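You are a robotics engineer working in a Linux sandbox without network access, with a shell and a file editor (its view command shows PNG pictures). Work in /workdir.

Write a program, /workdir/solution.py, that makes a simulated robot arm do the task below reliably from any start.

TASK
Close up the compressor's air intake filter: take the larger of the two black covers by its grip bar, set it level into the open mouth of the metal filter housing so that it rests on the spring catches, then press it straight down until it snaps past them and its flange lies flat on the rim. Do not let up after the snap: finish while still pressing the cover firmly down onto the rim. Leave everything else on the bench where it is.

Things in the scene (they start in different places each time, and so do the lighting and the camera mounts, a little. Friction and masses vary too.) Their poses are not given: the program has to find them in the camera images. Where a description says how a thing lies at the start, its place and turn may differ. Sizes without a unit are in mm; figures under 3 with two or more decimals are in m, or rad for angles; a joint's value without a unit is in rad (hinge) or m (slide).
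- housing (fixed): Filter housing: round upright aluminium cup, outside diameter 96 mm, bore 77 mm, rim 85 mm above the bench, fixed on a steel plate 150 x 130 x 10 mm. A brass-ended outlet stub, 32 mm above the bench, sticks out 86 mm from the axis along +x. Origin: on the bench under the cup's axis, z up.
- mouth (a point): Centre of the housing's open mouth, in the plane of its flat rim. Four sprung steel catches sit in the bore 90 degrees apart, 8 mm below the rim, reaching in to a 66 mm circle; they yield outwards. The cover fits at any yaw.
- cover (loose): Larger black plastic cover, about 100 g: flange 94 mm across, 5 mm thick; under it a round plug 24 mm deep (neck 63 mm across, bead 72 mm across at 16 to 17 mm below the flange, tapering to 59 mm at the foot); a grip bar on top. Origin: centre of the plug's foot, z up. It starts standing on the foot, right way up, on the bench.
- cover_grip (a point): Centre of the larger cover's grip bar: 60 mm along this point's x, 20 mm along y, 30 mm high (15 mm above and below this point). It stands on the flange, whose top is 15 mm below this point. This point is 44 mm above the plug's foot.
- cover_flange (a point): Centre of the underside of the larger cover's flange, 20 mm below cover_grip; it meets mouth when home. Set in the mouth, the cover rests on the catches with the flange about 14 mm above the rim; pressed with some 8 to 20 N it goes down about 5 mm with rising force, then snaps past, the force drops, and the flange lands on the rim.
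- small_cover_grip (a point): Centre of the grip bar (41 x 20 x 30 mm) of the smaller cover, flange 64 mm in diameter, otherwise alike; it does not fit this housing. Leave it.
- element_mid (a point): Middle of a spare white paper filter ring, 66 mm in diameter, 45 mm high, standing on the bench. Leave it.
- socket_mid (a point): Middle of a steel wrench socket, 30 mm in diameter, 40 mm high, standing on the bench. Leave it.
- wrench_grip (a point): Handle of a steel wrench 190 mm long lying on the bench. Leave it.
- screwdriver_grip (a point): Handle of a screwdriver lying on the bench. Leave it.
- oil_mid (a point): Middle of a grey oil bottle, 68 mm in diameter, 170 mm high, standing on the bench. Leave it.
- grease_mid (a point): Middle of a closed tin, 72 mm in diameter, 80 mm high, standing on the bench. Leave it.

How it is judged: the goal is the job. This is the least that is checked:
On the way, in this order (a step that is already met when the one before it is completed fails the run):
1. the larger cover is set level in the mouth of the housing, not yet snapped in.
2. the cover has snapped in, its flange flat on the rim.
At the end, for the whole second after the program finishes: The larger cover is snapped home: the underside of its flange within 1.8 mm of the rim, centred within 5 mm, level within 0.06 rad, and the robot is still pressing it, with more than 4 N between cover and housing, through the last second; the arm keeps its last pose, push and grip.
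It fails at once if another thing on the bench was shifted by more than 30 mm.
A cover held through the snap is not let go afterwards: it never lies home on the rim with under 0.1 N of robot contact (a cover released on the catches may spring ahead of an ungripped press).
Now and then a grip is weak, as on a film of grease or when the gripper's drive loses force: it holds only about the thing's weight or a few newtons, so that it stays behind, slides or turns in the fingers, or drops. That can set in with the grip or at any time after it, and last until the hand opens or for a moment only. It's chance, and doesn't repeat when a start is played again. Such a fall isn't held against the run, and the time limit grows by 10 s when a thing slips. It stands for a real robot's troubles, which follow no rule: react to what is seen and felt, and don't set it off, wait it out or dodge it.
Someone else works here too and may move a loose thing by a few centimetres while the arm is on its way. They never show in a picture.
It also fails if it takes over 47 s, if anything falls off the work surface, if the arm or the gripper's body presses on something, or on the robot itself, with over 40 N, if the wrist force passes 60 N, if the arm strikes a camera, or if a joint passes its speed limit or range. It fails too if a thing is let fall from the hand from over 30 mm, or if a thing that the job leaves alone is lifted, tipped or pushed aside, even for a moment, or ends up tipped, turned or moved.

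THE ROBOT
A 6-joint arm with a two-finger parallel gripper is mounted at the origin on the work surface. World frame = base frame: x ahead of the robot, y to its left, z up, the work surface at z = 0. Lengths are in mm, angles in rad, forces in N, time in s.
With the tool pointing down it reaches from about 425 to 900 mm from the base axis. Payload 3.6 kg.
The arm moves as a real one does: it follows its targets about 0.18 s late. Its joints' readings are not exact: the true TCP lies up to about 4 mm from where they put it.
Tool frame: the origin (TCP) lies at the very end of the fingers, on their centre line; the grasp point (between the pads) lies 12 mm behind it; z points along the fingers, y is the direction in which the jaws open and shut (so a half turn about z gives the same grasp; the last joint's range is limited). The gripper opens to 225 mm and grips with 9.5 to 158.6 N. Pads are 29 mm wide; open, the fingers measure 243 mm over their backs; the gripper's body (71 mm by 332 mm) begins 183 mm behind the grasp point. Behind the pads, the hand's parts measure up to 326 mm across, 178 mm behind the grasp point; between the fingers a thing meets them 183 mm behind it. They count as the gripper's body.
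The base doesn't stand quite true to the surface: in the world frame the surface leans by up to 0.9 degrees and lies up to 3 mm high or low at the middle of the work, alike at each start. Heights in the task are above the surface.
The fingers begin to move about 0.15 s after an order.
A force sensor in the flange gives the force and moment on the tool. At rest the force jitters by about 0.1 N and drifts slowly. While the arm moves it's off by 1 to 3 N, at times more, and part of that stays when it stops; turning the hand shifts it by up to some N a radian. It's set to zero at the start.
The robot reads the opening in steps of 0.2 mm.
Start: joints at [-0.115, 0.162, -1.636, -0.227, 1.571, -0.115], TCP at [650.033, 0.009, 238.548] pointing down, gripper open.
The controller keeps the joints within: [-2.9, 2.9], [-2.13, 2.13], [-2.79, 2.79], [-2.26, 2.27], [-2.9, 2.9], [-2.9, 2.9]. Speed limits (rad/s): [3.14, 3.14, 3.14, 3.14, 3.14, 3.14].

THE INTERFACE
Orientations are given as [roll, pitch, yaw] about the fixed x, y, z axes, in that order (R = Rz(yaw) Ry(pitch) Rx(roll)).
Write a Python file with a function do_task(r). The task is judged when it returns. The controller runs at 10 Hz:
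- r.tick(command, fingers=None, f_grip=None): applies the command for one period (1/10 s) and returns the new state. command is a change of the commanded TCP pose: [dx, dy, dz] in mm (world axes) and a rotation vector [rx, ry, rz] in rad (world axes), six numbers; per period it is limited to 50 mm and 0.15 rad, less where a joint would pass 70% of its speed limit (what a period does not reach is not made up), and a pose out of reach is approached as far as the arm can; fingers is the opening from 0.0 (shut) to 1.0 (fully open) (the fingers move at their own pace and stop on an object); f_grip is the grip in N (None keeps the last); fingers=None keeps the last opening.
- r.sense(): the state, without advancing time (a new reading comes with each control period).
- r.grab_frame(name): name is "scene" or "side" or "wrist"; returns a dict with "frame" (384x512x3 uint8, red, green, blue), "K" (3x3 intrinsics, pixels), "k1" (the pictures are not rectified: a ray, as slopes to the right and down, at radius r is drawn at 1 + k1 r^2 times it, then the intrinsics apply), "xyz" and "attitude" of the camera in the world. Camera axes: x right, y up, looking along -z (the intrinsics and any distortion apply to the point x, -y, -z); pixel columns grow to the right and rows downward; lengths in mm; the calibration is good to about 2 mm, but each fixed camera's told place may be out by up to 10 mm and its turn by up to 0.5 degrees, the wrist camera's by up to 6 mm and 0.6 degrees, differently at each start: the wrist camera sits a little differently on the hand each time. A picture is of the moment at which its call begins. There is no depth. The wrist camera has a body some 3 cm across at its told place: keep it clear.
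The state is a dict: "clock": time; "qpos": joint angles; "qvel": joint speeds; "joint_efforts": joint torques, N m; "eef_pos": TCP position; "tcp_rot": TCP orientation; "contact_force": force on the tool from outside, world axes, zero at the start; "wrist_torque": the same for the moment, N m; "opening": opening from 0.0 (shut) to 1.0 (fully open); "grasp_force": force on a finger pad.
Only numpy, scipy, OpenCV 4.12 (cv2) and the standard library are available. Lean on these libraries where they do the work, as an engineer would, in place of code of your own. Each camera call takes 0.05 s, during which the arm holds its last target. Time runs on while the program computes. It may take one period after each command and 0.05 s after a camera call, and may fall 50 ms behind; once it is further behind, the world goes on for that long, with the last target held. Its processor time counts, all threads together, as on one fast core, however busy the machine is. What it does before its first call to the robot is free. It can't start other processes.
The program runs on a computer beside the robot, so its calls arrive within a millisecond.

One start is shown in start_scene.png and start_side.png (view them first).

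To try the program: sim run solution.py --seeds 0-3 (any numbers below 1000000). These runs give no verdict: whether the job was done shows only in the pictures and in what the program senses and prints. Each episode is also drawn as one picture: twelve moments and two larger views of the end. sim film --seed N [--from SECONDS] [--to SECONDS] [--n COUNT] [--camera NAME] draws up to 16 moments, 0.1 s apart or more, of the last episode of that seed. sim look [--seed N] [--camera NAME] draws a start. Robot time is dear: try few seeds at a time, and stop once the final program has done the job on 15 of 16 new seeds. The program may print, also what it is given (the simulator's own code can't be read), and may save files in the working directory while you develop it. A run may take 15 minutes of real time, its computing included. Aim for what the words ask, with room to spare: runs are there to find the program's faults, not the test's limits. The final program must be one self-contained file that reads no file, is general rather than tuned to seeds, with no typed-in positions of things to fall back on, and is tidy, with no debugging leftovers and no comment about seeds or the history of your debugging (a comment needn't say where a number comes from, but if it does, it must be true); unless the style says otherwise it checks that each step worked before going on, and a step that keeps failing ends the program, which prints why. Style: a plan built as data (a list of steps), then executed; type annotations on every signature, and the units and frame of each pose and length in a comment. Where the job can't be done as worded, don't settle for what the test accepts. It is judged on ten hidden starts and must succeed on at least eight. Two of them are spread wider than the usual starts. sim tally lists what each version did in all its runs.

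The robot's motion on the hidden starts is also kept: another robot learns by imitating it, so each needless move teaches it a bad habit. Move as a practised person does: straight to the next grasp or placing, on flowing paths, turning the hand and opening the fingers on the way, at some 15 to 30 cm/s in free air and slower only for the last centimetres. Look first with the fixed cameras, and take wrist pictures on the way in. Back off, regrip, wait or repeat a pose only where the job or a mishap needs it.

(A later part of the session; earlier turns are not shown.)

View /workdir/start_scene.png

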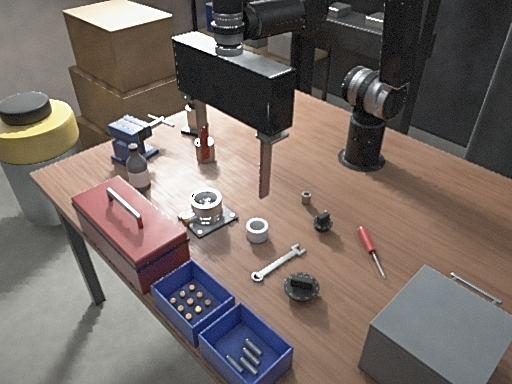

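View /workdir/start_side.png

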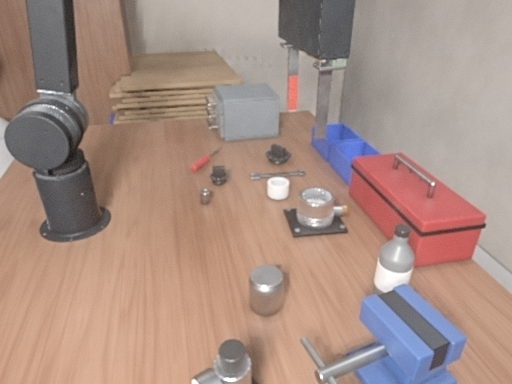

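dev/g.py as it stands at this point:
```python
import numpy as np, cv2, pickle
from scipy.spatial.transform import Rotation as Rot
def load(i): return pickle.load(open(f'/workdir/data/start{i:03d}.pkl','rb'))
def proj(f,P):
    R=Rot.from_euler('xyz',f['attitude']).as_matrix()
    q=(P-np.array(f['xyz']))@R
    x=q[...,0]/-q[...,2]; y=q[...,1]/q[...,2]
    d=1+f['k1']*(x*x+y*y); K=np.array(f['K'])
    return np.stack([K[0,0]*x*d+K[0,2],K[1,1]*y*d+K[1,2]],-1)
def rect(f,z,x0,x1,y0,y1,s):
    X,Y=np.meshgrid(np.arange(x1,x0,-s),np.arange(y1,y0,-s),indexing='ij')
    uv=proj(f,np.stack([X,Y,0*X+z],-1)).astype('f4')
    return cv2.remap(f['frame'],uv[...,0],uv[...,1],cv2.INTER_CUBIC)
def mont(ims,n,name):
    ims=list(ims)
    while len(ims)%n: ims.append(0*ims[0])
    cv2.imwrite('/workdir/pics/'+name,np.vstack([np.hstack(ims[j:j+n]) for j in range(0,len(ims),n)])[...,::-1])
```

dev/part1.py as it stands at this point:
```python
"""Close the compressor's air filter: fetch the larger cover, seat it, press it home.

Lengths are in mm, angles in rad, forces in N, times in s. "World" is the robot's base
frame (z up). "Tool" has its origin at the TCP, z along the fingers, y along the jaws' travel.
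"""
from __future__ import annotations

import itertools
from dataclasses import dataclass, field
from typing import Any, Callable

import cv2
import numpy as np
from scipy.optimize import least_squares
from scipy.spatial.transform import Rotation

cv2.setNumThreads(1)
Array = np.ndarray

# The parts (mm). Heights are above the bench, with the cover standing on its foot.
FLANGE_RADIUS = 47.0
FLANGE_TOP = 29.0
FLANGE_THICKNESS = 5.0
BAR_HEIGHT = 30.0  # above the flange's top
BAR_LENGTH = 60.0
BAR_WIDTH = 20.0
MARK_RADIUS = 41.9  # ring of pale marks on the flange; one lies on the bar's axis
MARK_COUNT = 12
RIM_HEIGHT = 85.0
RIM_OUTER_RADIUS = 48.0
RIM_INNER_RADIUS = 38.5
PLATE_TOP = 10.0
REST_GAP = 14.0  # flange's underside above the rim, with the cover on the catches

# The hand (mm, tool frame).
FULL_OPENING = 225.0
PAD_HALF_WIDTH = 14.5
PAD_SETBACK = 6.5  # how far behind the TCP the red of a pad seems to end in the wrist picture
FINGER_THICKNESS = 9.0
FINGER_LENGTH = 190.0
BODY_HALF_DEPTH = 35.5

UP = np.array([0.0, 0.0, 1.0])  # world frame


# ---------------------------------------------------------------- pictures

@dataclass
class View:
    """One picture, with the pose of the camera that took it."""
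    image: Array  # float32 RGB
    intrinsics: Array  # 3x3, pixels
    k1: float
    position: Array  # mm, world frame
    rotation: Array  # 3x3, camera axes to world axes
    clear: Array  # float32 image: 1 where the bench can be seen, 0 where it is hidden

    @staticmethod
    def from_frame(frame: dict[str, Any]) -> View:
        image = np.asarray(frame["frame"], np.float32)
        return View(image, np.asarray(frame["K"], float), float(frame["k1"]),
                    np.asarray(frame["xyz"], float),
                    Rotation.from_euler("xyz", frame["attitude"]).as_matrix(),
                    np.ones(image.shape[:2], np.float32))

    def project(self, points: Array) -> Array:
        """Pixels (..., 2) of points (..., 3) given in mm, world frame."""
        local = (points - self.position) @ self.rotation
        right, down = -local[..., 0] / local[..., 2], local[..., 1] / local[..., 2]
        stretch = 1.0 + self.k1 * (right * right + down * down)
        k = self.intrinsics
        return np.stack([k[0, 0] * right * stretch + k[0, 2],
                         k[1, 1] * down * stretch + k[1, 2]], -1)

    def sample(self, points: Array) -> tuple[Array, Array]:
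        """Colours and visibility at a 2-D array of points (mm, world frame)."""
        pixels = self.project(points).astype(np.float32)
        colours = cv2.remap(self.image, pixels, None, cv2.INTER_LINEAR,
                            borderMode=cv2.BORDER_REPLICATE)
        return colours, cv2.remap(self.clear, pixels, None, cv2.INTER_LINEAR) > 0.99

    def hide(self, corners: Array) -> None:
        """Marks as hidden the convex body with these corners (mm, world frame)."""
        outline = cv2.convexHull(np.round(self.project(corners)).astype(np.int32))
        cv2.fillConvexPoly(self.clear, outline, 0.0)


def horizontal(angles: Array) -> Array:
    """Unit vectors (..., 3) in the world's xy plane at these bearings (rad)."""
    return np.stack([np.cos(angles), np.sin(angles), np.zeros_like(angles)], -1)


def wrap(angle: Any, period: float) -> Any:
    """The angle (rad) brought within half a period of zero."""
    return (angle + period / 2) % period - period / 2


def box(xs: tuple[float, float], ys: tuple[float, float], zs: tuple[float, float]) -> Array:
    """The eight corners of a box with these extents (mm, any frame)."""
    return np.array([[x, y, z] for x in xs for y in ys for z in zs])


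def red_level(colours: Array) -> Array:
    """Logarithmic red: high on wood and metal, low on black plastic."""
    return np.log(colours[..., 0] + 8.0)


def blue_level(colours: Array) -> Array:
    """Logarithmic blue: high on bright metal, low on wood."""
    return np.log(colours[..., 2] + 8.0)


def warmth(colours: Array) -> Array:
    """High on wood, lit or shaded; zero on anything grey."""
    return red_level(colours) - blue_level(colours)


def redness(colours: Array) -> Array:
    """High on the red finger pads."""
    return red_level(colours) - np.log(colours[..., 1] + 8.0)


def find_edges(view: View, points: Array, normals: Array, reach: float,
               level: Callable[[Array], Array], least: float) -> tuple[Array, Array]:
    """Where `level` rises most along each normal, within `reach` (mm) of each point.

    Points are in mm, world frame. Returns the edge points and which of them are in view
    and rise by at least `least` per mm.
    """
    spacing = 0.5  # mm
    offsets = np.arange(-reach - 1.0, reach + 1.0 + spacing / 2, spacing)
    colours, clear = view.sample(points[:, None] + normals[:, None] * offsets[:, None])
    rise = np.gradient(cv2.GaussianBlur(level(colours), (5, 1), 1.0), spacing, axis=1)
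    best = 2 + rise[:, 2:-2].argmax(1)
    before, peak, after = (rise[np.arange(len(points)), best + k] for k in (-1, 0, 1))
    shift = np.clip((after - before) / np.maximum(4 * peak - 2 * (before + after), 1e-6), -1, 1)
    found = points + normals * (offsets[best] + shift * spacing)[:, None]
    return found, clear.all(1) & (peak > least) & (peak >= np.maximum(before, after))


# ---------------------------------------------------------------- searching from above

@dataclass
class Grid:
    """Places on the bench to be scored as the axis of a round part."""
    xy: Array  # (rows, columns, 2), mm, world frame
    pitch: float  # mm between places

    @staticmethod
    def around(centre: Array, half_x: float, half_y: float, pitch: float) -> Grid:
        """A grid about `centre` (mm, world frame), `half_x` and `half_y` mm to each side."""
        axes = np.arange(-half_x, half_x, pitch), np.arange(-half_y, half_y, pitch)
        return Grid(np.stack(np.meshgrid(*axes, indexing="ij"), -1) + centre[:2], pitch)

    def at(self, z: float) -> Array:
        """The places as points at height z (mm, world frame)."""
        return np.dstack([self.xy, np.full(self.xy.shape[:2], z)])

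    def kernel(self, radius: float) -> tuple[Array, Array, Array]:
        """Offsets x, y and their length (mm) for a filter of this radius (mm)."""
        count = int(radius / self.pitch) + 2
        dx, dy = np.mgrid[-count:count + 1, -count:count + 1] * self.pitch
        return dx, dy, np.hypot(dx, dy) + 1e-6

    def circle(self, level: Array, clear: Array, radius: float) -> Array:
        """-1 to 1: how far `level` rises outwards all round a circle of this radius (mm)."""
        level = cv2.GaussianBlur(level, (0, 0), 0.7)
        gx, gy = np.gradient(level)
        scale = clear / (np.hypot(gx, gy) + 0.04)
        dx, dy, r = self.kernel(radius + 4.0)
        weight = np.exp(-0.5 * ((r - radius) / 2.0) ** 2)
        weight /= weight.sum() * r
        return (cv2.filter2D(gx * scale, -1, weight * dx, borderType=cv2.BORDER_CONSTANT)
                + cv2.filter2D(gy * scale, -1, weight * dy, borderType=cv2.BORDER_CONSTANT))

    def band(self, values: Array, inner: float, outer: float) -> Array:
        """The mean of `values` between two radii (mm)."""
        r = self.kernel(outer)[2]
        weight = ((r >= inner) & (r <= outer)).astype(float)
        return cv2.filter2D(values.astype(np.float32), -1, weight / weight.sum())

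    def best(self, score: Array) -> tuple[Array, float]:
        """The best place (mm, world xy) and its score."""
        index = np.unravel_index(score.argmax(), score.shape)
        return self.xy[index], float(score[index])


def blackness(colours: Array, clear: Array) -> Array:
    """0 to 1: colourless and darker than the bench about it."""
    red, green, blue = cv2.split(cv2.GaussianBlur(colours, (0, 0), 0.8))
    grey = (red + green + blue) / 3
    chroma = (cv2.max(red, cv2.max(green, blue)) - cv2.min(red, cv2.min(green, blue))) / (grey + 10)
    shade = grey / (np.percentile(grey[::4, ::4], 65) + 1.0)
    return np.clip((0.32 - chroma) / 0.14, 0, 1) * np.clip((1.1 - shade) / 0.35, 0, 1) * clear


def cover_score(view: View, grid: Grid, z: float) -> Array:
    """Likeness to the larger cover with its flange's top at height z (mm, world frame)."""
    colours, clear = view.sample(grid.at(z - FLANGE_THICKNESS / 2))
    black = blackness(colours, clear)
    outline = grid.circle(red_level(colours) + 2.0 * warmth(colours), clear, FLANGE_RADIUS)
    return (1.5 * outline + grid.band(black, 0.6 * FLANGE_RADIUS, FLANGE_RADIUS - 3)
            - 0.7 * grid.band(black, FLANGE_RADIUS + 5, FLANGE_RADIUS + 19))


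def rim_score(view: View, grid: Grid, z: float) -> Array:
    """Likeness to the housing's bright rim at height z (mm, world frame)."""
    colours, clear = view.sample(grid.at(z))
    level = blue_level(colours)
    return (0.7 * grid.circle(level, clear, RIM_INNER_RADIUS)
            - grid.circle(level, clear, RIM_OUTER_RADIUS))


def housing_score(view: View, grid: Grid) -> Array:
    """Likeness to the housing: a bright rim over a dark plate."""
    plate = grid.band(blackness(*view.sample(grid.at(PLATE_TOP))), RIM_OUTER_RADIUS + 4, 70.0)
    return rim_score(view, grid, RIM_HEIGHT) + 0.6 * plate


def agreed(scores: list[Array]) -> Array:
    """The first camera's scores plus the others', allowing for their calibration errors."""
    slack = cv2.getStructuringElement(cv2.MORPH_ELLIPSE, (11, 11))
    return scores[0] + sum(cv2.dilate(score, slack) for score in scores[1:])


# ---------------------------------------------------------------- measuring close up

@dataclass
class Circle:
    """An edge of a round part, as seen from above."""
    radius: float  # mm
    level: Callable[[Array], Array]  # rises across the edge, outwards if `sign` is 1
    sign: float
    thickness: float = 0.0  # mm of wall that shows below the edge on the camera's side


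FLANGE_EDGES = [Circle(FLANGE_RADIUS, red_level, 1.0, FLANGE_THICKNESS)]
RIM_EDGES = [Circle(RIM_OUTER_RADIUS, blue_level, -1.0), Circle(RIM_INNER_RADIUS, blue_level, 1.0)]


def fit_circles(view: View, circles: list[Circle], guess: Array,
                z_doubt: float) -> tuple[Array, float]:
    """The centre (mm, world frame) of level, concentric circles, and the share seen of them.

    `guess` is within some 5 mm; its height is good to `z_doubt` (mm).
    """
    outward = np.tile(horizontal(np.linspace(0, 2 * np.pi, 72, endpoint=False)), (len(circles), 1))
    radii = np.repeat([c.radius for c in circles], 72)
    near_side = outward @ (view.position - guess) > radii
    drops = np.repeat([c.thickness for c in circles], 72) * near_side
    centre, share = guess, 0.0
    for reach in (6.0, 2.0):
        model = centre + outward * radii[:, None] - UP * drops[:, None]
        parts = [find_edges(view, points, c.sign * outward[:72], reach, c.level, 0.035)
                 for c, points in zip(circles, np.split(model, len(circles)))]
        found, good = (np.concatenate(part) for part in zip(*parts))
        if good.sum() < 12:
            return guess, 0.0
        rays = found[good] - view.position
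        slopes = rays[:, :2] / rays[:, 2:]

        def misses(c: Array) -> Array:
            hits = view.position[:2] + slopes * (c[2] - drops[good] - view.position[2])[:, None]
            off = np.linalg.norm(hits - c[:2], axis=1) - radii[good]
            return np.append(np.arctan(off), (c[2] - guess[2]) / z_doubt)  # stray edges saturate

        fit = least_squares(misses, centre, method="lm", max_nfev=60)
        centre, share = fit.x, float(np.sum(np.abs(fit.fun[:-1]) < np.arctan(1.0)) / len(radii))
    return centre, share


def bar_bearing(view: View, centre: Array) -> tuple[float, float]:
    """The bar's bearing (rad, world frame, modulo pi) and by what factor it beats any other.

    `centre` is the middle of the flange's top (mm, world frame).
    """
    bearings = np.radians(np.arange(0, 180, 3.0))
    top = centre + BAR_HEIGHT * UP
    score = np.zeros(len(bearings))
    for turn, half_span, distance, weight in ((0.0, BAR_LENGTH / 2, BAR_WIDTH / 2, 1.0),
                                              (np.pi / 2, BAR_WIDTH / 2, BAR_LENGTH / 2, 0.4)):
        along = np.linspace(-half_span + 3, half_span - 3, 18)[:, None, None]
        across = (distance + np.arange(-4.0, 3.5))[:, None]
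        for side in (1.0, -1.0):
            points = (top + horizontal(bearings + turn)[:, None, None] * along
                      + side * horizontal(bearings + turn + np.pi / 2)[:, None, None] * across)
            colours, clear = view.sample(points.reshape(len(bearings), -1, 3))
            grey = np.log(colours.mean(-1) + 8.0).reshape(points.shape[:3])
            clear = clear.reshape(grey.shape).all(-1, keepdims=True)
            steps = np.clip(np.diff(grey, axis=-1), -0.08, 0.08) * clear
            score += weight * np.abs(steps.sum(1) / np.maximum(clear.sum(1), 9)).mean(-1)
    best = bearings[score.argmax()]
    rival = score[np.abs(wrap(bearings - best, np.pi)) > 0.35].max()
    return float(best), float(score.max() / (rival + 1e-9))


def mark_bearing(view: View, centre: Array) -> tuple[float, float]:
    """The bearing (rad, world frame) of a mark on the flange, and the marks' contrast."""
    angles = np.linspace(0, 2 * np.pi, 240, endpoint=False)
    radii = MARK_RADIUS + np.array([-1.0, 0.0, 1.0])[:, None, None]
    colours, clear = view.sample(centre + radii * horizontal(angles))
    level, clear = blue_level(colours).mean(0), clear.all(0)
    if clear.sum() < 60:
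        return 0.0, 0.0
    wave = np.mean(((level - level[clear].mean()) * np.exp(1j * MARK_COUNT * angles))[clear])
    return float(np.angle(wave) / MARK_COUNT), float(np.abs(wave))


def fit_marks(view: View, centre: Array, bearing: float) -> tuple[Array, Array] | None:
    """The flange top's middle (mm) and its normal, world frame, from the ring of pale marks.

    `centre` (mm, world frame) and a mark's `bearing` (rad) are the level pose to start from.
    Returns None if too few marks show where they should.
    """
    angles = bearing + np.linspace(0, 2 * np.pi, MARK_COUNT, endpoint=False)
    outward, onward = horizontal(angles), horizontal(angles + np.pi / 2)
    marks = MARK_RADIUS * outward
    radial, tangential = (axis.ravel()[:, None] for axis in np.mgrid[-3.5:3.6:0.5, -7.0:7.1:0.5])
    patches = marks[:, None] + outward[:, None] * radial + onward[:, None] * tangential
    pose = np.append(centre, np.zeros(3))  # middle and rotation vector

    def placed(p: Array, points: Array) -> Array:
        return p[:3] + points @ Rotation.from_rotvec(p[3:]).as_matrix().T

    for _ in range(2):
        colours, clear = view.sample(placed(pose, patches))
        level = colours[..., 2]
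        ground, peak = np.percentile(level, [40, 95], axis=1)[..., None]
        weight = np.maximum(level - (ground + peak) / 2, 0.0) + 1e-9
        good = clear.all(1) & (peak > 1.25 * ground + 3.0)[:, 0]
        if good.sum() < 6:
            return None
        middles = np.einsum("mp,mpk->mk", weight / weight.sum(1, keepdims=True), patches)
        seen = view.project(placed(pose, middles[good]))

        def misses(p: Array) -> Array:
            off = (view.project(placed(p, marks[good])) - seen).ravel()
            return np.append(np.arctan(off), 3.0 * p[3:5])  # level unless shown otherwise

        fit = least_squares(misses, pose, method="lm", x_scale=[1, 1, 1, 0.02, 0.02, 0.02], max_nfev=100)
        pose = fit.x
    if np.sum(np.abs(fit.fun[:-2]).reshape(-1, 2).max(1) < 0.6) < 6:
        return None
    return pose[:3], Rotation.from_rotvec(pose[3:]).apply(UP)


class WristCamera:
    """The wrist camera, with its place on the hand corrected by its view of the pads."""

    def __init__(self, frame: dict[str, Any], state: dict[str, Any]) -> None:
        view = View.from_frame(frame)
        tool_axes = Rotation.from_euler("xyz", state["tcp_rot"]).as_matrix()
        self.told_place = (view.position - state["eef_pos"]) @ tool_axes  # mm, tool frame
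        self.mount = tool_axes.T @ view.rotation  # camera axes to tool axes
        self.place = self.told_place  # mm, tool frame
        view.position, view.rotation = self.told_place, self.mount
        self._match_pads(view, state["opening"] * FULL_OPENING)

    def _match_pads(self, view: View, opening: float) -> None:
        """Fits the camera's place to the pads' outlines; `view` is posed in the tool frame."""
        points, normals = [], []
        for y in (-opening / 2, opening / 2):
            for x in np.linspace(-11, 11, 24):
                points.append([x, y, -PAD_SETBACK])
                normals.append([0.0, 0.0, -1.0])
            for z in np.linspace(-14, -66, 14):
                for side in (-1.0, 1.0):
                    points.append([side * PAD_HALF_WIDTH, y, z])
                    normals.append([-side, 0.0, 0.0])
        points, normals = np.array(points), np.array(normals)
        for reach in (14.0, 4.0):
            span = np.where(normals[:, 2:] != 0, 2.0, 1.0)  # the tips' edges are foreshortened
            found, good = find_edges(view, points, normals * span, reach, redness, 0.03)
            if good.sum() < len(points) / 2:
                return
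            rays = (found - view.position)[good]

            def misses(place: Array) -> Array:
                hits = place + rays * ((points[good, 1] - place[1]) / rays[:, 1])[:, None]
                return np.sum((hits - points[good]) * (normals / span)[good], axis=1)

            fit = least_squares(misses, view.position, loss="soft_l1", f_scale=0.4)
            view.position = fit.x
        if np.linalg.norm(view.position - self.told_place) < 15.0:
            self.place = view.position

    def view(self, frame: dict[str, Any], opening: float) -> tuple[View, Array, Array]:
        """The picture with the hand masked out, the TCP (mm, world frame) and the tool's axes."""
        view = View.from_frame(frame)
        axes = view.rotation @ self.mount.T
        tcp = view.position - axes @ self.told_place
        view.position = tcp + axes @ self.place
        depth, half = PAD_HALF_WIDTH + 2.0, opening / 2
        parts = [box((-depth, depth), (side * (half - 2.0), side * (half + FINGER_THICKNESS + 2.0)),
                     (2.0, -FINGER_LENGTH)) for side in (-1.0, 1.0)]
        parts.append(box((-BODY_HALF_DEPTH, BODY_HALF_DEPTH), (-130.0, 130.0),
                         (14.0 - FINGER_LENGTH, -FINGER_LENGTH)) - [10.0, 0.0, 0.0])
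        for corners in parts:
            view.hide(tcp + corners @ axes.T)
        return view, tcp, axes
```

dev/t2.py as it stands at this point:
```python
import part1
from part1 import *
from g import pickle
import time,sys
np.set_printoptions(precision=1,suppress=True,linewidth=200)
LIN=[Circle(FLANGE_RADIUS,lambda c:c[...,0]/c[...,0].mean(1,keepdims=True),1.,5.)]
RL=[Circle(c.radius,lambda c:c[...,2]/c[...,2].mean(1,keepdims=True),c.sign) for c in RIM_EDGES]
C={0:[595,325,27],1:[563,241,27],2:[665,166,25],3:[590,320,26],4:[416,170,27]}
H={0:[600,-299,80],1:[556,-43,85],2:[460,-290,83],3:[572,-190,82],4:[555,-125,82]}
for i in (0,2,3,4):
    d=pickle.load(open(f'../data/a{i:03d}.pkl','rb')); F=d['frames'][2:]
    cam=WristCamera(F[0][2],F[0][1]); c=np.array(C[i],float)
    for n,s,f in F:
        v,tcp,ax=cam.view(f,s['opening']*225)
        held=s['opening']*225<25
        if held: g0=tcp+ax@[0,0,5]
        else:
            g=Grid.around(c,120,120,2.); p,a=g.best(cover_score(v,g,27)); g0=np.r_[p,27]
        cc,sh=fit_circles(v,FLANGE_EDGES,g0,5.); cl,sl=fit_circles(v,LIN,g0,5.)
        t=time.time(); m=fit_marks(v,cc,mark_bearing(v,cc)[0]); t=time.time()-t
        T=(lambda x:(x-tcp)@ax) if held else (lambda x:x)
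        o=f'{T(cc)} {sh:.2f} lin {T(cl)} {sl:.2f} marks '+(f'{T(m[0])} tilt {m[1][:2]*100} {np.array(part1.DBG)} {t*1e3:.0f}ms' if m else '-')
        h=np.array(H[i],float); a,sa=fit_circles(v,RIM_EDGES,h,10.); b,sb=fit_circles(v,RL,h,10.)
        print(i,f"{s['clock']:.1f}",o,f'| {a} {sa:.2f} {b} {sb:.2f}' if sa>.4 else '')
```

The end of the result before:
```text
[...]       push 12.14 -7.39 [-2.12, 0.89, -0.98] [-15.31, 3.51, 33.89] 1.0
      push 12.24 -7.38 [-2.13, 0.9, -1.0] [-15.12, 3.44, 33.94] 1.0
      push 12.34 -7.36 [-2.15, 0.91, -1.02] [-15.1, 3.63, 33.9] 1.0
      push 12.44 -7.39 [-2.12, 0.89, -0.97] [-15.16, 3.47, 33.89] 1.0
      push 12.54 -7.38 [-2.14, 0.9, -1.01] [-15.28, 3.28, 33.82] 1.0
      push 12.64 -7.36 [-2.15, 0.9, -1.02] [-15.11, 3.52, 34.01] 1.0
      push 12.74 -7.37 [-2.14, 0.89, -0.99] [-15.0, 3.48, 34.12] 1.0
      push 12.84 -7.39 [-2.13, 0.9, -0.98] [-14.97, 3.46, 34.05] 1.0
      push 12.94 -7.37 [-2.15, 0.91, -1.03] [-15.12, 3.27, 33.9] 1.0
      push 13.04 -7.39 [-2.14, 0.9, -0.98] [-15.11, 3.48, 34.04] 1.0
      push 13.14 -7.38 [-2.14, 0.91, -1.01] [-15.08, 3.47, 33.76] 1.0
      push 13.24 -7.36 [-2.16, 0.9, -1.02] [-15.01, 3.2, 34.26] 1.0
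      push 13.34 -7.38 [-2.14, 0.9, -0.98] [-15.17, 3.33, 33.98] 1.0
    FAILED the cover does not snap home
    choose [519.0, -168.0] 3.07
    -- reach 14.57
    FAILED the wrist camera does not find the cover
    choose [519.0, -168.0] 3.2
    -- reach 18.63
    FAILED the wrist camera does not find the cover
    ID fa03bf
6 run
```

```bash
cd /workdir/dev; grep -A45 '^seed 4' ../log.txt | tail -1; sed -n '/^seed 4/,/^seed 5/p' ../log.txt | tail -22; python3 - <<'E'
s=open('part1.py').read()
s=s.replace("MARK_RADIUS = 41.9","MARK_RADIUS = 41.7")
s=s.replace('''RIM_EDGES = [Circle(RIM_OUTER_RADIUS, blue_level, -1.0), Circle(RIM_INNER_RADIUS, blue_level, 1.0)]''',
'''RIM_BLOOM = 0.3  # mm by which the bright rim's radii look too large
RIM_EDGES = [Circle(RIM_OUTER_RADIUS + RIM_BLOOM, blue_level, -1.0),
             Circle(RIM_INNER_RADIUS + RIM_BLOOM, blue_level, 1.0)]''')
s=s.replace('''    def band(self''','''    def dashes(self, values: Array, radius: float, count: int) -> Array:
        """How strongly `values` repeat `count` times round a circle of this radius (mm)."""
        dx, dy, r = self.kernel(radius + 4.0)
        weight = np.exp(-0.5 * ((r - radius) / 1.5) ** 2)
        wave = weight / weight.sum() * np.exp(1j * count * np.arctan2(dy, dx))
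        return np.hypot(cv2.filter2D(values, -1, wave.real), cv2.filter2D(values, -1, wave.imag))

    def band(self''')
s=s.replace('''def rim_score(''','''def marks_score(view: View, grid: Grid, z: float) -> Array:
    """Likeness to the larger cover's ring of marks at height z (mm, world frame), seen close up."""
    colours, clear = view.sample(grid.at(z))
    level = blue_level(colours)
    specks = cv2.morphologyEx(level, cv2.MORPH_TOPHAT, np.ones((4, 4), np.uint8))
    return 18.0 * grid.dashes(np.minimum(specks, 0.3) * clear, MARK_RADIUS, MARK_COUNT)


def rim_score(''')
open('part1.py','w').write(s)
E
cat > t3.py <<'E'
from part1 import *
from g import pickle,mont
np.set_printoptions(precision=1,suppress=True,linewidth=200)
C={2:[665,166,25],3:[590,320,26],7:[666,252,27]}
H={2:[460,-290,83],3:[572,-190,82],7:[580,-108,83]}
ims=[]
for i in (2,3,7):
    d=pickle.load(open(f'../data/a{i:03d}.pkl','rb')); F=[x for x in d['frames'] if x[0]=='wrist']
    cam=WristCamera(F[0][2],F[0][1])
    k=0
    for n,s,f in F:
        v,tcp,ax=cam.view(f,s['opening']*225)
        if s['opening']*225<25: continue
        c=np.array(C[i],float) if s['clock']<5 else np.array(H[i])+[0,0,19.]
        if s['clock']>5:
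            k+=1
            if k>3: continue
            ims.append(f['frame'])
        g=Grid.around(c,130,130,2.); A=cover_score(v,g,c[2]); B=marks_score(v,g,c[2])
        p,a=g.best(A); p2,b=g.best(B); p3,ab=g.best(A+B); far=np.linalg.norm(g.xy-p3,axis=-1)>30
        cc,sh=fit_circles(v,FLANGE_EDGES,np.r_[p3,c[2]],6.); mb=mark_bearing(v,cc); m=fit_marks(v,cc,mb[0])
        print(i,f"{s['clock']:.1f} {p} {a:.2f} | {p2} {b:.2f} (else {B[far].max():.2f}) | {p3} {ab:.2f} (else {(A+B)[far].max():.2f}) {cc} {sh:.2f} {mb[1]:.2f}",m and m[0],np.round(bar_bearing(v,cc),2))
mont(ims,3,'a.png')
E
python3 t3.py
```

View /workdir/pics/a.png

```text
6 run
      push 8.15 1.41 [-0.45, 0.36, -2.34] [-0.53, 2.08, 0.53] 4.12
      push 8.25 -0.14 [0.09, 0.19, -2.07] [-0.22, 0.86, 0.66] 3.62
      push 8.35 -1.22 [0.06, 0.18, -2.04] [-0.96, 1.01, 0.17] 3.12
      push 8.45 -2.26 [0.01, 0.19, -2.07] [-0.9, 1.28, 0.15] 3.12
      push 8.55 -3.07 [-0.28, 0.3, -2.31] [-0.06, 0.43, 0.57] 3.12
      push 8.65 -3.96 [-0.41, 0.35, -2.23] [0.14, -0.05, 1.34] 3.12
      push 8.75 -4.7 [-0.58, 0.43, -2.39] [-0.28, 0.6, 3.12] 3.12
      push 8.85 -5.59 [-0.57, 0.42, -2.23] [-0.01, -0.07, 3.2] 3.12
      push 8.95 -6.28 [-0.7, 0.47, -2.43] [-1.08, 0.5, 8.56] 3.12
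      push 9.05 -6.4 [-1.37, 0.71, -3.0] [-3.17, 1.31, 16.24] 3.12
      push 9.15 -6.42 [-2.01, 0.89, -3.26] [-6.51, 4.8, 25.19] 3.28
      push 9.25 -6.43 [-2.39, 0.77, -3.24] [-8.8, 6.93, 30.23] 3.25
      push 9.35 -6.39 [-2.64, 0.82, -3.16] [-8.04, 5.74, 29.08] 3.13
      push 9.45 -6.41 [-2.67, 0.83, -3.01] [-7.35, 5.42, 28.5] 3.03
      push 9.55 -6.41 [-2.67, 0.82, -2.94] [-7.19, 5.46, 28.48] 2.94
    held 9.6 [-3.57, -0.87, 1.96] 0.04 20.66 17.91
    home 9.6 -1.89 [-7.19, 5.46, 28.48] 0.04 43.7
    after [-7.22, 5.93, 28.49]
    ID 21c28a
seed 5: ran (24.05 s, 0.35 s of it while the program computed)
seed 4 drawn, picture: /workdir/pics/film_41_4.png
seed 5 drawn, picture: /workdir/pics/film_41_5.png
2 0.1 [657. 170.] 2.28 | [593.  36.] 1.33 (else 1.33) | [655. 170.] 3.43 (else 1.48) [655.  171.8  20.2] 0.86 0.15 [654.8 171.   20.7] [1.9 2.6]
2 0.6 [657. 170.] 2.19 | [593.  36.] 1.35 (else 1.35) | [655. 170.] 3.15 (else 1.45) [655.7 171.6  21.4] 0.81 0.15 [655.3 170.9  21.5] [1.9 3.6]
2 1.0 [657. 170.] 1.78 | [593.  36.] 1.22 (else 1.22) | [657. 170.] 2.70 (else 1.37) [656.5 171.9  23.6] 0.64 0.15 [655.8 171.4  22.2] [1.9 1.8]
2 1.3 [673. 160.] 1.98 | [699.  40.] 1.04 (else 1.04) | [673. 162.] 2.96 (else 1.15) [673.8 162.5  24.3] 0.72 0.15 [673.3 162.3  21.9] [1.9 3.3]
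2 1.7 [673. 160.] 2.01 | [541.  36.] 1.66 (else 1.66) | [675. 162.] 2.95 (else 2.02) [674.5 161.9  24.5] 0.81 0.15 [674.3 161.4  23.3] [1.9 2.8]
2 14.3 [ 472. -320.] 1.09 | [ 442. -296.] 0.70 (else 0.64) | [ 442. -296.] 1.62 (else 1.48) [ 436.3 -295.3   98.8] 0.32 0.01 None [2.1 1.1]
2 14.8 [ 472. -320.] 1.07 | [ 442. -296.] 0.80 (else 0.75) | [ 442. -296.] 1.68 (else 1.51) [ 439.2 -297.    99.1] 0.32 0.02 None [1.8 1.3]
2 15.2 [ 452. -286.] 1.12 | [ 488. -302.] 0.70 (else 0.70) | [ 442. -302.] 1.61 (else 1.52) [ 442.9 -297.6   99.7] 0.32 0.01 None [1.8 1.6]
3 0.1 [598. 310.] 1.06 | [596. 312.] 0.58 (else 0.28) | [596. 312.] 1.58 (else 0.73) [596.2 311.2  27.2] 0.32 0.21 None [1.1 1.7]
3 0.6 [598. 310.] 1.41 | [596. 312.] 0.77 (else 0.32) | [596. 312.] 2.10 (else 0.83) [596.4 311.   27.4] 0.38 0.21 [595.  313.6  23.3] [1.1 2.1]
3 1.0 [596. 310.] 2.20 | [596. 310.] 1.27 (else 0.36) | [596. 310.] 3.47 (else 0.93) [595.6 311.6  23.7] 0.86 0.17 [595.7 310.2  25.4] [1.1 2.2]
3 1.3 [584. 330.] 2.20 | [584. 328.] 1.15 (else 0.31) | [584. 328.] 3.35 (else 1.00) [583.5 329.1  26.1] 0.88 0.17 [583.2 328.7  25.9] [1.1 2.6]
3 1.7 [584. 326.] 2.20 | [584. 326.] 1.13 (else 0.35) | [584. 326.] 3.34 (else 1.02) [584.8 326.5  26.2] 0.92 0.16 [584.2 325.7  24.7] [1.1 3. ]
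3 2.0 [586. 326.] 1.96 | [586. 324.] 1.03 (else 0.36) | [586. 324.] 2.98 (else 0.92) [585.9 324.9  26.7] 0.75 0.15 [585.9 323.8  27.2] [1.1 3.5]
3 14.8 [ 600. -176.] 1.18 | [ 640. -168.] 0.68 (else 0.68) | [ 574. -190.] 1.61 (else 1.31) [ 572.8 -189.4   87.5] 0.50 0.18 [ 572.4 -189.7   85.2] [0.3 2.7]
3 15.3 [ 602. -176.] 1.13 | [ 640. -168.] 0.74 (else 0.74) | [ 574. -190.] 1.62 (else 1.36) [ 572.8 -188.8   89.3] 0.46 0.18 [ 572.2 -189.6   84.5] [0.3 2.3]
3 15.7 [ 574. -198.] 1.05 | [ 598. -216.] 0.65 (else 0.65) | [ 576. -190.] 1.54 (else 1.32) [ 572.4 -188.3   84.4] 0.64 0.19 [ 572.2 -189.2   84.5] [0.3 1.6]
7 0.1 [666. 252.] 2.25 | [666. 252.] 1.19 (else 0.30) | [666. 252.] 3.44 (else 0.85) [665.4 254.4  23.3] 0.88 0.15 [665.3 254.2  22.9] [1.6 2.5]
7 0.6 [666. 252.] 2.23 | [666. 252.] 1.18 (else 0.30) | [666. 252.] 3.42 (else 0.90) [665.5 254.2  23.6] 0.85 0.15 [665.3 254.8  21.7] [1.6 3.3]
7 1.0 [670. 254.] 1.09 | [666. 252.] 0.58 (else 0.29) | [666. 252.] 1.61 (else 0.62) [666.4 253.6  25.1] 0.43 0.14 None [1.6 1.5]
7 1.3 [666. 252.] 1.23 | [668. 252.] 0.66 (else 0.30) | [668. 252.] 1.86 (else 0.76) [668.9 252.1  29.4] 0.44 0.16 [668.  253.6  25.1] [1.6 1.9]
7 1.7 [668. 252.] 1.67 | [670. 252.] 0.78 (else 0.35) | [670. 252.] 2.41 (else 0.86) [670.3 252.3  27. ] 0.62 0.14 [670.2 252.5  25.2] [1.6 3.5]
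7 2.0 [672. 252.] 1.74 | [672. 252.] 0.77 (else 0.36) | [672. 252.] 2.52 (else 0.84) [671.8 251.5  27.2] 0.65 0.12 [671.9 251.3  24.9] [1.6 2.7]
7 14.3 [ 566. -106.] 1.08 | [ 596. -110.] 0.69 (else 0.64) | [ 596. -110.] 1.53 (else 1.48) [ 594.1 -109.9  103.6] 0.22 0.05 None [1.7 1.4]
7 14.9 [ 576. -108.] 1.09 | [ 548. -112.] 0.73 (else 0.73) | [ 578. -108.] 1.47 (else 1.37) [ 577.6 -105.6   87.2] 0.60 0.14 [ 578.  -105.7   84.4] [1.7 2.8]
7 15.2 [ 556. -140.] 0.83 | [ 538. -116.] 0.62 (else 0.62) | [ 556. -114.] 1.21 (else 1.12) [ 561.  -116.5  103. ] 0.21 0.04 None [1.6 1.3]
```

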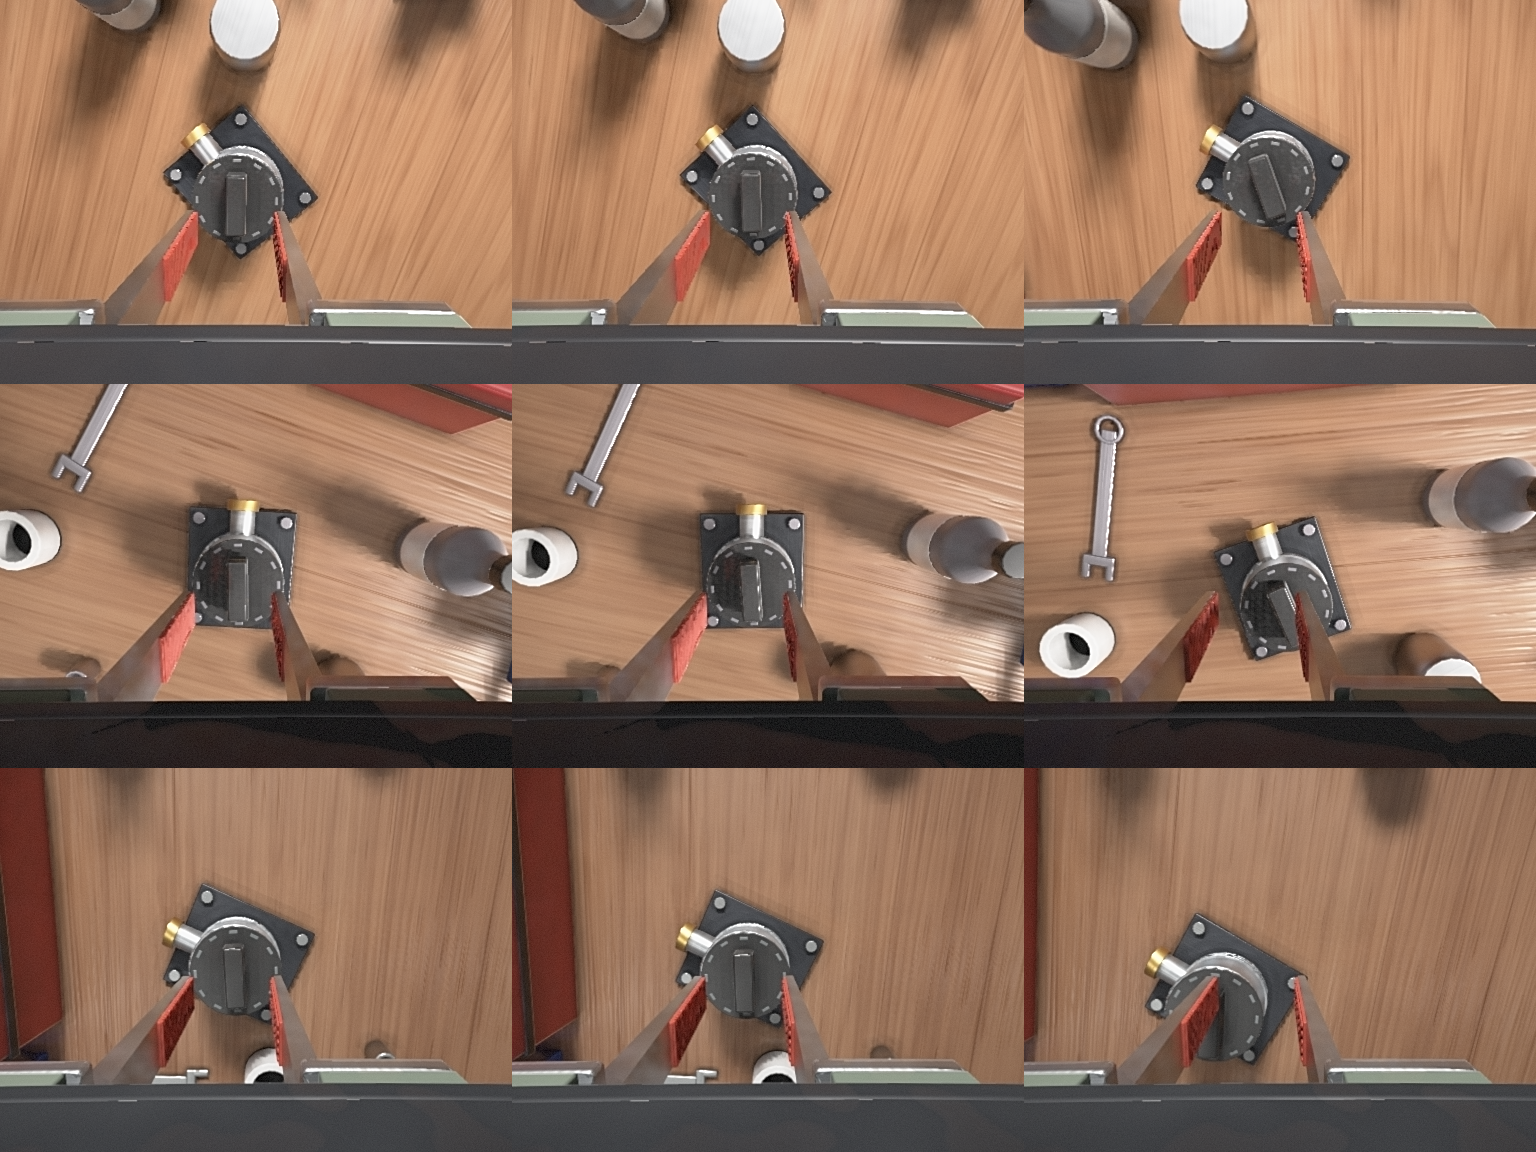

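```bash
cd /workdir/dev; python3 - <<'E'
import re
s=open('part1.py').read()
def cut(s,a,b,new=''):
    i=s.index(a); j=s.index(b,i); return s[:i]+new+s[j:]
s=cut(s,'    def dashes(','    def band(')
s=cut(s,'def marks_score(','def rim_score(')
s=cut(s,'def mark_bearing(','class WristCamera','''def pale_specks(view: View) -> Array:
    """Pixels (n, 2) of the small pale spots on black ground."""
    ground = cv2.morphologyEx(cv2.GaussianBlur(view.image, (0, 0), 0.6), cv2.MORPH_OPEN,
                              np.ones((7, 7), np.uint8))
    height = cv2.GaussianBlur(blue_level(view.image), (0, 0), 0.6) - blue_level(ground)
    count, labels, stats, _ = cv2.connectedComponentsWithStats((height > 0.25).astype(np.uint8))
    rows, columns = np.nonzero(labels)
    owner, weight = labels[rows, columns], (height[rows, columns] - 0.24) ** 2

    def mean(values: Array) -> Array:
        return np.bincount(owner, weight * values, count)[1:] / np.bincount(owner, weight, count)[1:]

    area = stats[1:, cv2.CC_STAT_AREA]
    keep = ((area >= 4) & (area <= 70) & (mean(view.clear[rows, columns]) > 0.99)
            & (np.abs(mean(warmth(ground[rows, columns]))) < 0.25))
    return np.stack([mean(columns), mean(rows)], -1)[keep]


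@dataclass
class Flange:
    """The pose of the larger cover's flange, world frame."""
    centre: Array  # mm, the middle of its top
    normal: Array
    mark: float  # rad, the bearing of one of the marks

    @property
    def tilt(self) -> float:
        """Its angle (rad) from level."""
        return float(np.arccos(self.normal[2]))


def find_flange(view: View) -> Flange | None:
    """Finds the larger cover, wherever it is in a wrist picture, by its ring of pale marks."""
    pixels = pale_specks(view)
    if len(pixels) < LEAST_MARKS:
        return None
    rays = view.rays(pixels)
    spots = (rays[:, 0] + 1j * rays[:, 1]) / -rays[:, 2]  # on a level plane 1 mm below the camera
    # Any two spots, taken as marks a sixth of a turn apart, are one radius apart and fix a ring.
    depths = MARK_RADIUS / (np.abs(spots[:, None] - spots) + 1e-9)
    first, second = np.nonzero((depths > 280.0) & (depths < view.position[2]))
    if len(first) == 0:
        return None
    turns = np.exp(2j * np.pi * np.arange(MARK_COUNT) / MARK_COUNT)
    arms = (spots[second] - spots[first]) / (turns[MARK_COUNT // 6] - 1.0)
    rings = (spots[first] - arms)[:, None] + arms[:, None] * turns
    gaps, nearest = KDTree(np.c_[spots.real, spots.imag]).query(np.dstack([rings.real, rings.imag]))
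    matches = np.maximum(1.0 - (gaps / (0.13 * np.abs(arms[:, None]))) ** 2, 0.0)
    best = matches.sum(1).argmax()
    found = matches[best] > 0.0
    if found.sum() < LEAST_MARKS:
        return None
    angles = np.angle(arms[best] * turns[found])
    marks, seen = MARK_RADIUS * horizontal(angles), pixels[nearest[best, found]]
    middle = rings[best].mean()
    start = view.position + np.array([middle.real, middle.imag, -1.0]) * depths[first[best], second[best]]

    def misses(pose: Array) -> Array:  # the middle (mm) and a rotation vector, world frame
        off = view.project(pose[:3] + Rotation.from_rotvec(pose[3:]).apply(marks)) - seen
        return np.append(np.arctan(off), 2.0 * pose[3:5])  # level unless shown otherwise

    fit = least_squares(misses, np.append(start, np.zeros(3)), method="lm", max_nfev=150,
                        x_scale=[1.0, 1.0, 1.0, 0.02, 0.02, 0.02])
    if np.sum(np.abs(fit.fun[:-2]).reshape(-1, 2).max(1) < 0.6) < LEAST_MARKS or fit.x[2] < 10.0:
        return None
    return Flange(fit.x[:3], Rotation.from_rotvec(fit.x[3:]).apply(UP), float(angles[0] + fit.x[5]))


''')
s=s.replace("MARK_COUNT = 12\n","MARK_COUNT = 12\nLEAST_MARKS = 6  # that must show for the ring to count as found\n")
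s=s.replace("from scipy.spatial.transform","from scipy.spatial import KDTree\nfrom scipy.spatial.transform")
s=s.replace('''    def sample(self''','''    def rays(self, pixels: Array) -> Array:
        """Directions (n, 3), world frame, in which these pixels (n, 2) look."""
        slopes = cv2.undistortPoints(pixels[:, None], self.intrinsics, np.array([self.k1, 0, 0, 0]))
        return np.c_[slopes[:, 0] * [1.0, -1.0], -np.ones(len(pixels))] @ self.rotation.T

    def sample(self''')
open('part1.py','w').write(s)
E
cat > t3.py <<'E'
from part1 import *
from g import pickle,mont,load
import time,glob
np.set_printoptions(precision=1,suppress=True,linewidth=200)
for fn in ['fly000','fly001','a002','a003','a004','a005','a006','a007']:
    d=pickle.load(open(f'../data/{fn}.pkl','rb')); F=[x for x in d['frames'] if x[0]=='wrist']
    cam=WristCamera(F[0][2],F[0][1]); o=[]
    for n,s,f in F[:26]:
        v,tcp,ax=cam.view(f,s['opening']*225); t=time.time(); m=find_flange(v); t=time.time()-t
        held=s['grasp_force']>1
        o.append(f"{s['clock']:.1f} n{len(pale_specks(v))} {t*1e3:.0f}ms "+(f"{'H' if held else ''}{(m.centre-tcp)@ax if held else m.centre} {m.tilt:.2f} {np.degrees(m.mark)%30:.0f}" if m else '-'))
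    print(fn); 
    for k in range(0,len(o),3): print('   ',' | '.join(o[k:k+3]))
for i in range(24):
    d=load(i); m=find_flange(WristCamera(d['wrist'],d['s']).view(d['wrist'],225)[0]); print(i,m and m.centre,end='; ')
E
OMP_NUM_THREADS=1 python3 t3.py
```

```text
fly000
    0.1 n47 9ms - | 0.6 n42 5ms - | 0.9 n44 9ms [593.2 328.4  27. ] 0.02 10
    1.3 n21 7ms [594.1 326.2  27.1] 0.02 10 | 1.6 n24 7ms [594.6 324.8  23.9] 0.04 10 | 2.0 n22 7ms [595.9 322.5  26.5] 0.04 10
    2.6 n18 7ms [596.1 321.8  26.5] 0.04 10 | 3.0 n22 7ms [596.  321.8  25.9] 0.06 10 | 3.2 n18 8ms [595.8 322.5  26.1] 0.02 10
    3.5 n20 7ms [595.3 324.2  26.6] 0.03 10 | 3.7 n32 7ms [594.8 326.3  27.5] 0.03 10 | 4.0 n31 4ms -
    4.2 n50 8ms - | 4.5 n51 5ms - | 4.7 n61 12ms -
    5.4 n45 24ms -
fly001
    0.1 n36 6ms - | 0.6 n32 6ms - | 0.9 n30 5ms -
    1.3 n26 6ms - | 1.6 n51 8ms [563.2 239.1  27.8] 0.02 27 | 2.0 n31 9ms [564.  237.9  28.2] 0.01 27
    2.6 n23 8ms [564.1 237.6  27.7] 0.04 27 | 3.0 n26 8ms [564.3 237.6  28. ] 0.02 27 | 3.2 n25 5ms -
    3.5 n40 9ms [564.1 238.6  28.9] 0.01 27 | 3.7 n43 8ms [563.9 239.4  29.2] 0.01 27 | 4.0 n49 10ms [563.5 240.7  28.5] 0.01 27
    4.2 n52 8ms [563.5 241.4  29.8] 0.01 27 | 4.5 n47 10ms [563.3 241.9  30.1] 0.02 27 | 4.7 n38 8ms [563.5 242.1  30.8] 0.01 27
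    5.4 n39 10ms [562.6 243.5  27.9] 0.05 28
a002
    0.1 n29 9ms [654.8 171.2  20.4] 0.03 18 | 0.6 n27 10ms [655.2 171.1  21.1] 0.03 18 | 1.0 n39 8ms [655.8 171.6  21.9] 0.02 17
    1.3 n22 8ms [673.4 162.2  22.6] 0.03 17 | 1.7 n26 8ms [674.3 161.4  23.3] 0.04 18 | 3.0 n33 8ms H[ 0.9 -0.6  5.4] 0.01 17
    3.4 n30 8ms H[ 0.9 -0.6  5.4] 0.02 17 | 3.7 n28 9ms H[ 0.9 -0.6  5.4] 0.02 17 | 4.1 n16 8ms H[ 0.9 -0.6  5.3] 0.01 17
    4.4 n39 7ms H[ 0.9 -0.6  5.4] 0.02 17 | 4.8 n55 9ms H[ 1.  -0.6  5.3] 0.01 17 | 5.1 n41 8ms H[ 0.9 -0.6  5.3] 0.02 17
    5.7 n28 7ms H[ 0.9 -0.7  5.2] 0.01 17 | 7.2 n28 8ms H[ 1.  -0.7  4.8] 0.01 17 | 14.3 n32 8ms [ 462.9 -287.3   85.3] 0.02 17
    14.8 n34 9ms [ 462.8 -287.1   84.2] 0.03 16 | 15.2 n29 8ms [ 463.7 -287.4   84.6] 0.04 16 | 15.5 n27 8ms [ 464.7 -288.6   85.2] 0.02 16
    15.9 n29 8ms [ 465.4 -290.4   85.7] 0.02 16 | 16.2 n38 9ms [ 465.6 -290.9   85.9] 0.02 16 | 16.6 n33 8ms [ 465.5 -290.9   86.3] 0.03 16
    16.9 n31 9ms [ 465.6 -290.9   86. ] 0.02 17 | 17.3 n29 8ms [ 465.6 -290.9   86. ] 0.02 17 | 17.6 n29 7ms [ 465.6 -290.9   86.1] 0.02 16
    18.0 n29 8ms [ 465.6 -290.9   86.2] 0.03 17 | 18.3 n29 8ms [ 465.6 -290.9   86. ] 0.02 17
a003
    0.1 n19 5ms - | 0.6 n23 8ms [595.4 312.1  25.6] 0.02 30 | 1.0 n37 7ms [595.4 310.6  24.8] 0.02 30
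    1.3 n31 8ms [583.2 328.9  26. ] 0.03 30 | 1.7 n18 7ms [584.4 325.7  26. ] 0.01 30 | 2.0 n15 7ms [585.7 323.8  26.6] 0.02 0
    3.3 n9 8ms H[-1.7 -0.9  5.8] 0.01 30 | 3.6 n13 8ms H[-1.7 -0.9  5.6] 0.01 29 | 4.0 n10 8ms H[-1.7 -0.9  5.7] 0.02 26
    4.3 n23 7ms H[-1.7 -0.9  5.8] 0.02 20 | 4.7 n28 7ms H[-1.8 -0.8  5.7] 0.04 12 | 5.0 n55 9ms H[-1.8 -0.8  5.6] 0.04 4
    5.4 n47 8ms H[-1.7 -0.8  5.4] 0.02 26 | 6.1 n28 7ms H[-1.6 -0.9  5.5] 0.01 19 | 7.8 n22 8ms H[-1.5 -0.8  5.5] 0.00 19
    14.8 n32 8ms [ 572.4 -189.6   85.5] 0.01 19 | 15.3 n32 8ms [ 572.3 -189.5   85.1] 0.01 19 | 15.7 n58 7ms [ 572.5 -189.    85.7] 0.02 19
    16.1 n32 9ms [ 572.6 -189.    84.6] 0.03 19 | 16.4 n30 7ms [ 572.8 -189.2   84.6] 0.03 19 | 16.8 n33 7ms [ 572.7 -189.3   84.1] 0.03 19
    17.1 n29 7ms [ 572.6 -189.4   83.8] 0.03 19 | 17.4 n26 9ms [ 572.9 -189.3   85. ] 0.03 19 | 17.8 n30 8ms [ 572.6 -189.3   83.8] 0.03 19
    18.1 n22 7ms [ 572.6 -189.3   83.9] 0.03 19 | 18.5 n25 8ms [ 572.8 -189.3   84.9] 0.03 19
a004
    0.1 n20 6ms - | 0.7 n28 5ms - | 1.0 n22 4ms -
    1.4 n42 5ms - | 1.7 n24 8ms [416.9 169.3  26.4] 0.01 15 | 2.0 n23 8ms [418.5 168.7  28.3] 0.01 15
    3.2 n20 8ms H[-1.1 -0.7  5.5] 0.01 15 | 3.5 n21 7ms H[-1.2 -0.7  5.5] 0.02 15 | 3.9 n21 8ms H[-1.1 -0.6  5.2] 0.02 9
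    4.2 n36 9ms H[-0.9 -0.6  4.9] 0.01 30 | 4.6 n40 10ms H[-0.9 -0.4  5.3] 0.02 21 | 5.2 n21 8ms H[-1.  -0.5  5.5] 0.01 14
    6.9 n25 9ms H[-2.5 -0.5  5.2] 0.03 14 | 9.6 n28 8ms H[-3.2 -0.9  0.9] 0.03 14
a005
    0.1 n20 5ms - | 0.6 n22 4ms - | 1.0 n48 5ms -
    1.3 n48 5ms - | 1.7 n18 4ms - | 2.0 n20 7ms [385.9 247.8  27.6] 0.02 25
    2.4 n16 7ms [386.6 247.6  26. ] 0.02 25 | 3.6 n12 6ms H[ 0.7 -0.7  5.7] 0.01 24 | 4.0 n16 6ms H[ 0.7 -0.7  5.7] 0.01 24
    4.3 n19 6ms H[ 0.7 -0.6  5.6] 0.01 24 | 4.7 n19 6ms H[ 0.7 -0.7  5.7] 0.01 24 | 5.0 n20 6ms H[ 0.7 -0.7  5.5] 0.01 24
    5.4 n38 6ms H[ 0.7 -0.7  5.3] 0.01 24 | 5.7 n52 7ms H[ 0.6 -0.7  5.5] 0.01 24 | 6.4 n24 6ms H[ 0.6 -0.7  5.6] 0.01 24
    8.2 n21 6ms H[ 0.6 -0.7  5.7] 0.01 24 | 15.3 n25 6ms [ 590.9 -184.6   84. ] 0.03 25 | 15.8 n28 6ms [ 590.8 -184.7   84.4] 0.03 25
    16.2 n30 6ms [ 591.  -185.7   85.3] 0.02 25 | 16.5 n42 7ms [ 591.2 -186.4   85.4] 0.04 24 | 16.9 n41 7ms [ 591.3 -186.3   85.5] 0.02 24
    17.2 n35 6ms [ 591.2 -186.3   85.7] 0.02 24 | 17.6 n42 7ms [ 591.2 -186.3   85.7] 0.02 24 | 17.9 n39 7ms [ 591.2 -186.3   85.7] 0.02 24
    18.3 n37 7ms [ 591.2 -186.3   85.8] 0.02 24 | 18.6 n36 7ms [ 591.3 -186.3   85.7] 0.02 24
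a006
    0.1 n11 5ms - | 0.6 n13 5ms - | 1.0 n11 6ms -
    1.3 n43 6ms - | 1.7 n36 8ms [410.7 262.3  26.2] 0.00 19 | 2.0 n12 8ms [412.3 261.8  25.8] 0.03 19
    2.4 n14 8ms [413.1 261.   26.3] 0.01 19 | 3.6 n9 8ms H[ 1.  -0.7  5.7] 0.02 19 | 4.0 n10 9ms H[ 1.  -0.7  5.7] 0.02 19
    4.3 n15 8ms H[ 1.  -0.7  5.8] 0.03 19 | 4.7 n53 8ms H[ 1.1 -0.6  5.7] 0.02 19 | 5.0 n52 9ms H[ 1.1 -0.7  5.7] 0.02 19
    5.4 n51 9ms H[ 1.  -0.7  5.7] 0.03 19 | 5.9 n35 8ms H[ 1.  -0.8  5.7] 0.02 19 | 7.7 n35 8ms H[ 1.  -0.8  5.4] 0.04 19
a007
    0.1 n55 10ms [665.2 254.4  22.4] 0.02 3 | 0.6 n51 9ms [665.2 255.1  21.4] 0.03 3 | 1.0 n50 6ms -
    1.3 n62 9ms [668.1 253.5  25.6] 0.02 3 | 1.7 n39 8ms [670.1 253.   23.7] 0.04 3 | 2.0 n34 8ms [671.8 251.4  24.8] 0.04 3
    3.3 n22 9ms H[ 0.7 -1.   6.7] 0.03 3 | 3.6 n32 8ms H[ 0.7 -1.   7. ] 0.03 3 | 4.0 n33 8ms H[ 0.8 -1.   6.9] 0.01 3
    4.3 n48 8ms H[ 0.8 -1.   7. ] 0.03 3 | 4.7 n63 9ms H[ 0.8 -1.1  6.9] 0.03 3 | 5.4 n24 8ms H[ 0.8 -1.1  6.7] 0.02 3
    7.3 n29 8ms H[-0.3 -1.   5.9] 0.01 3 | 14.3 n32 8ms [ 578.  -106.    84.5] 0.04 5 | 14.9 n26 8ms [ 577.9 -105.7   84.5] 0.04 6
    15.2 n21 8ms [ 578.1 -105.1   85.9] 0.03 6 | 15.6 n21 5ms - | 15.9 n21 5ms -
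    16.3 n16 6ms - | 16.6 n19 5ms - | 17.0 n18 5ms -
    17.3 n21 5ms - | 17.7 n18 5ms - | 18.4 n26 11ms [ 579.4 -106.4   85.9] 0.02 2
    18.9 n29 7ms [ 579.2 -106.    85.4] 0.03 3 | 19.3 n21 10ms -
0 None; 1 None; 2 [654.8 171.2  20.4]; 3 None; 4 None; 5 None; 6 None; 7 [665.2 254.4  22.4]; 8 None; 9 None; 10 None; 11 None; 12 None; 13 None; 14 [583.1 213.9  26.8]; 15 [632.3  93.9  23.5]; 16 None; 17 None; 18 [635.5 223.4  20.8]; 19 None; 20 None; 21 None; 22 None; 23 None;
```

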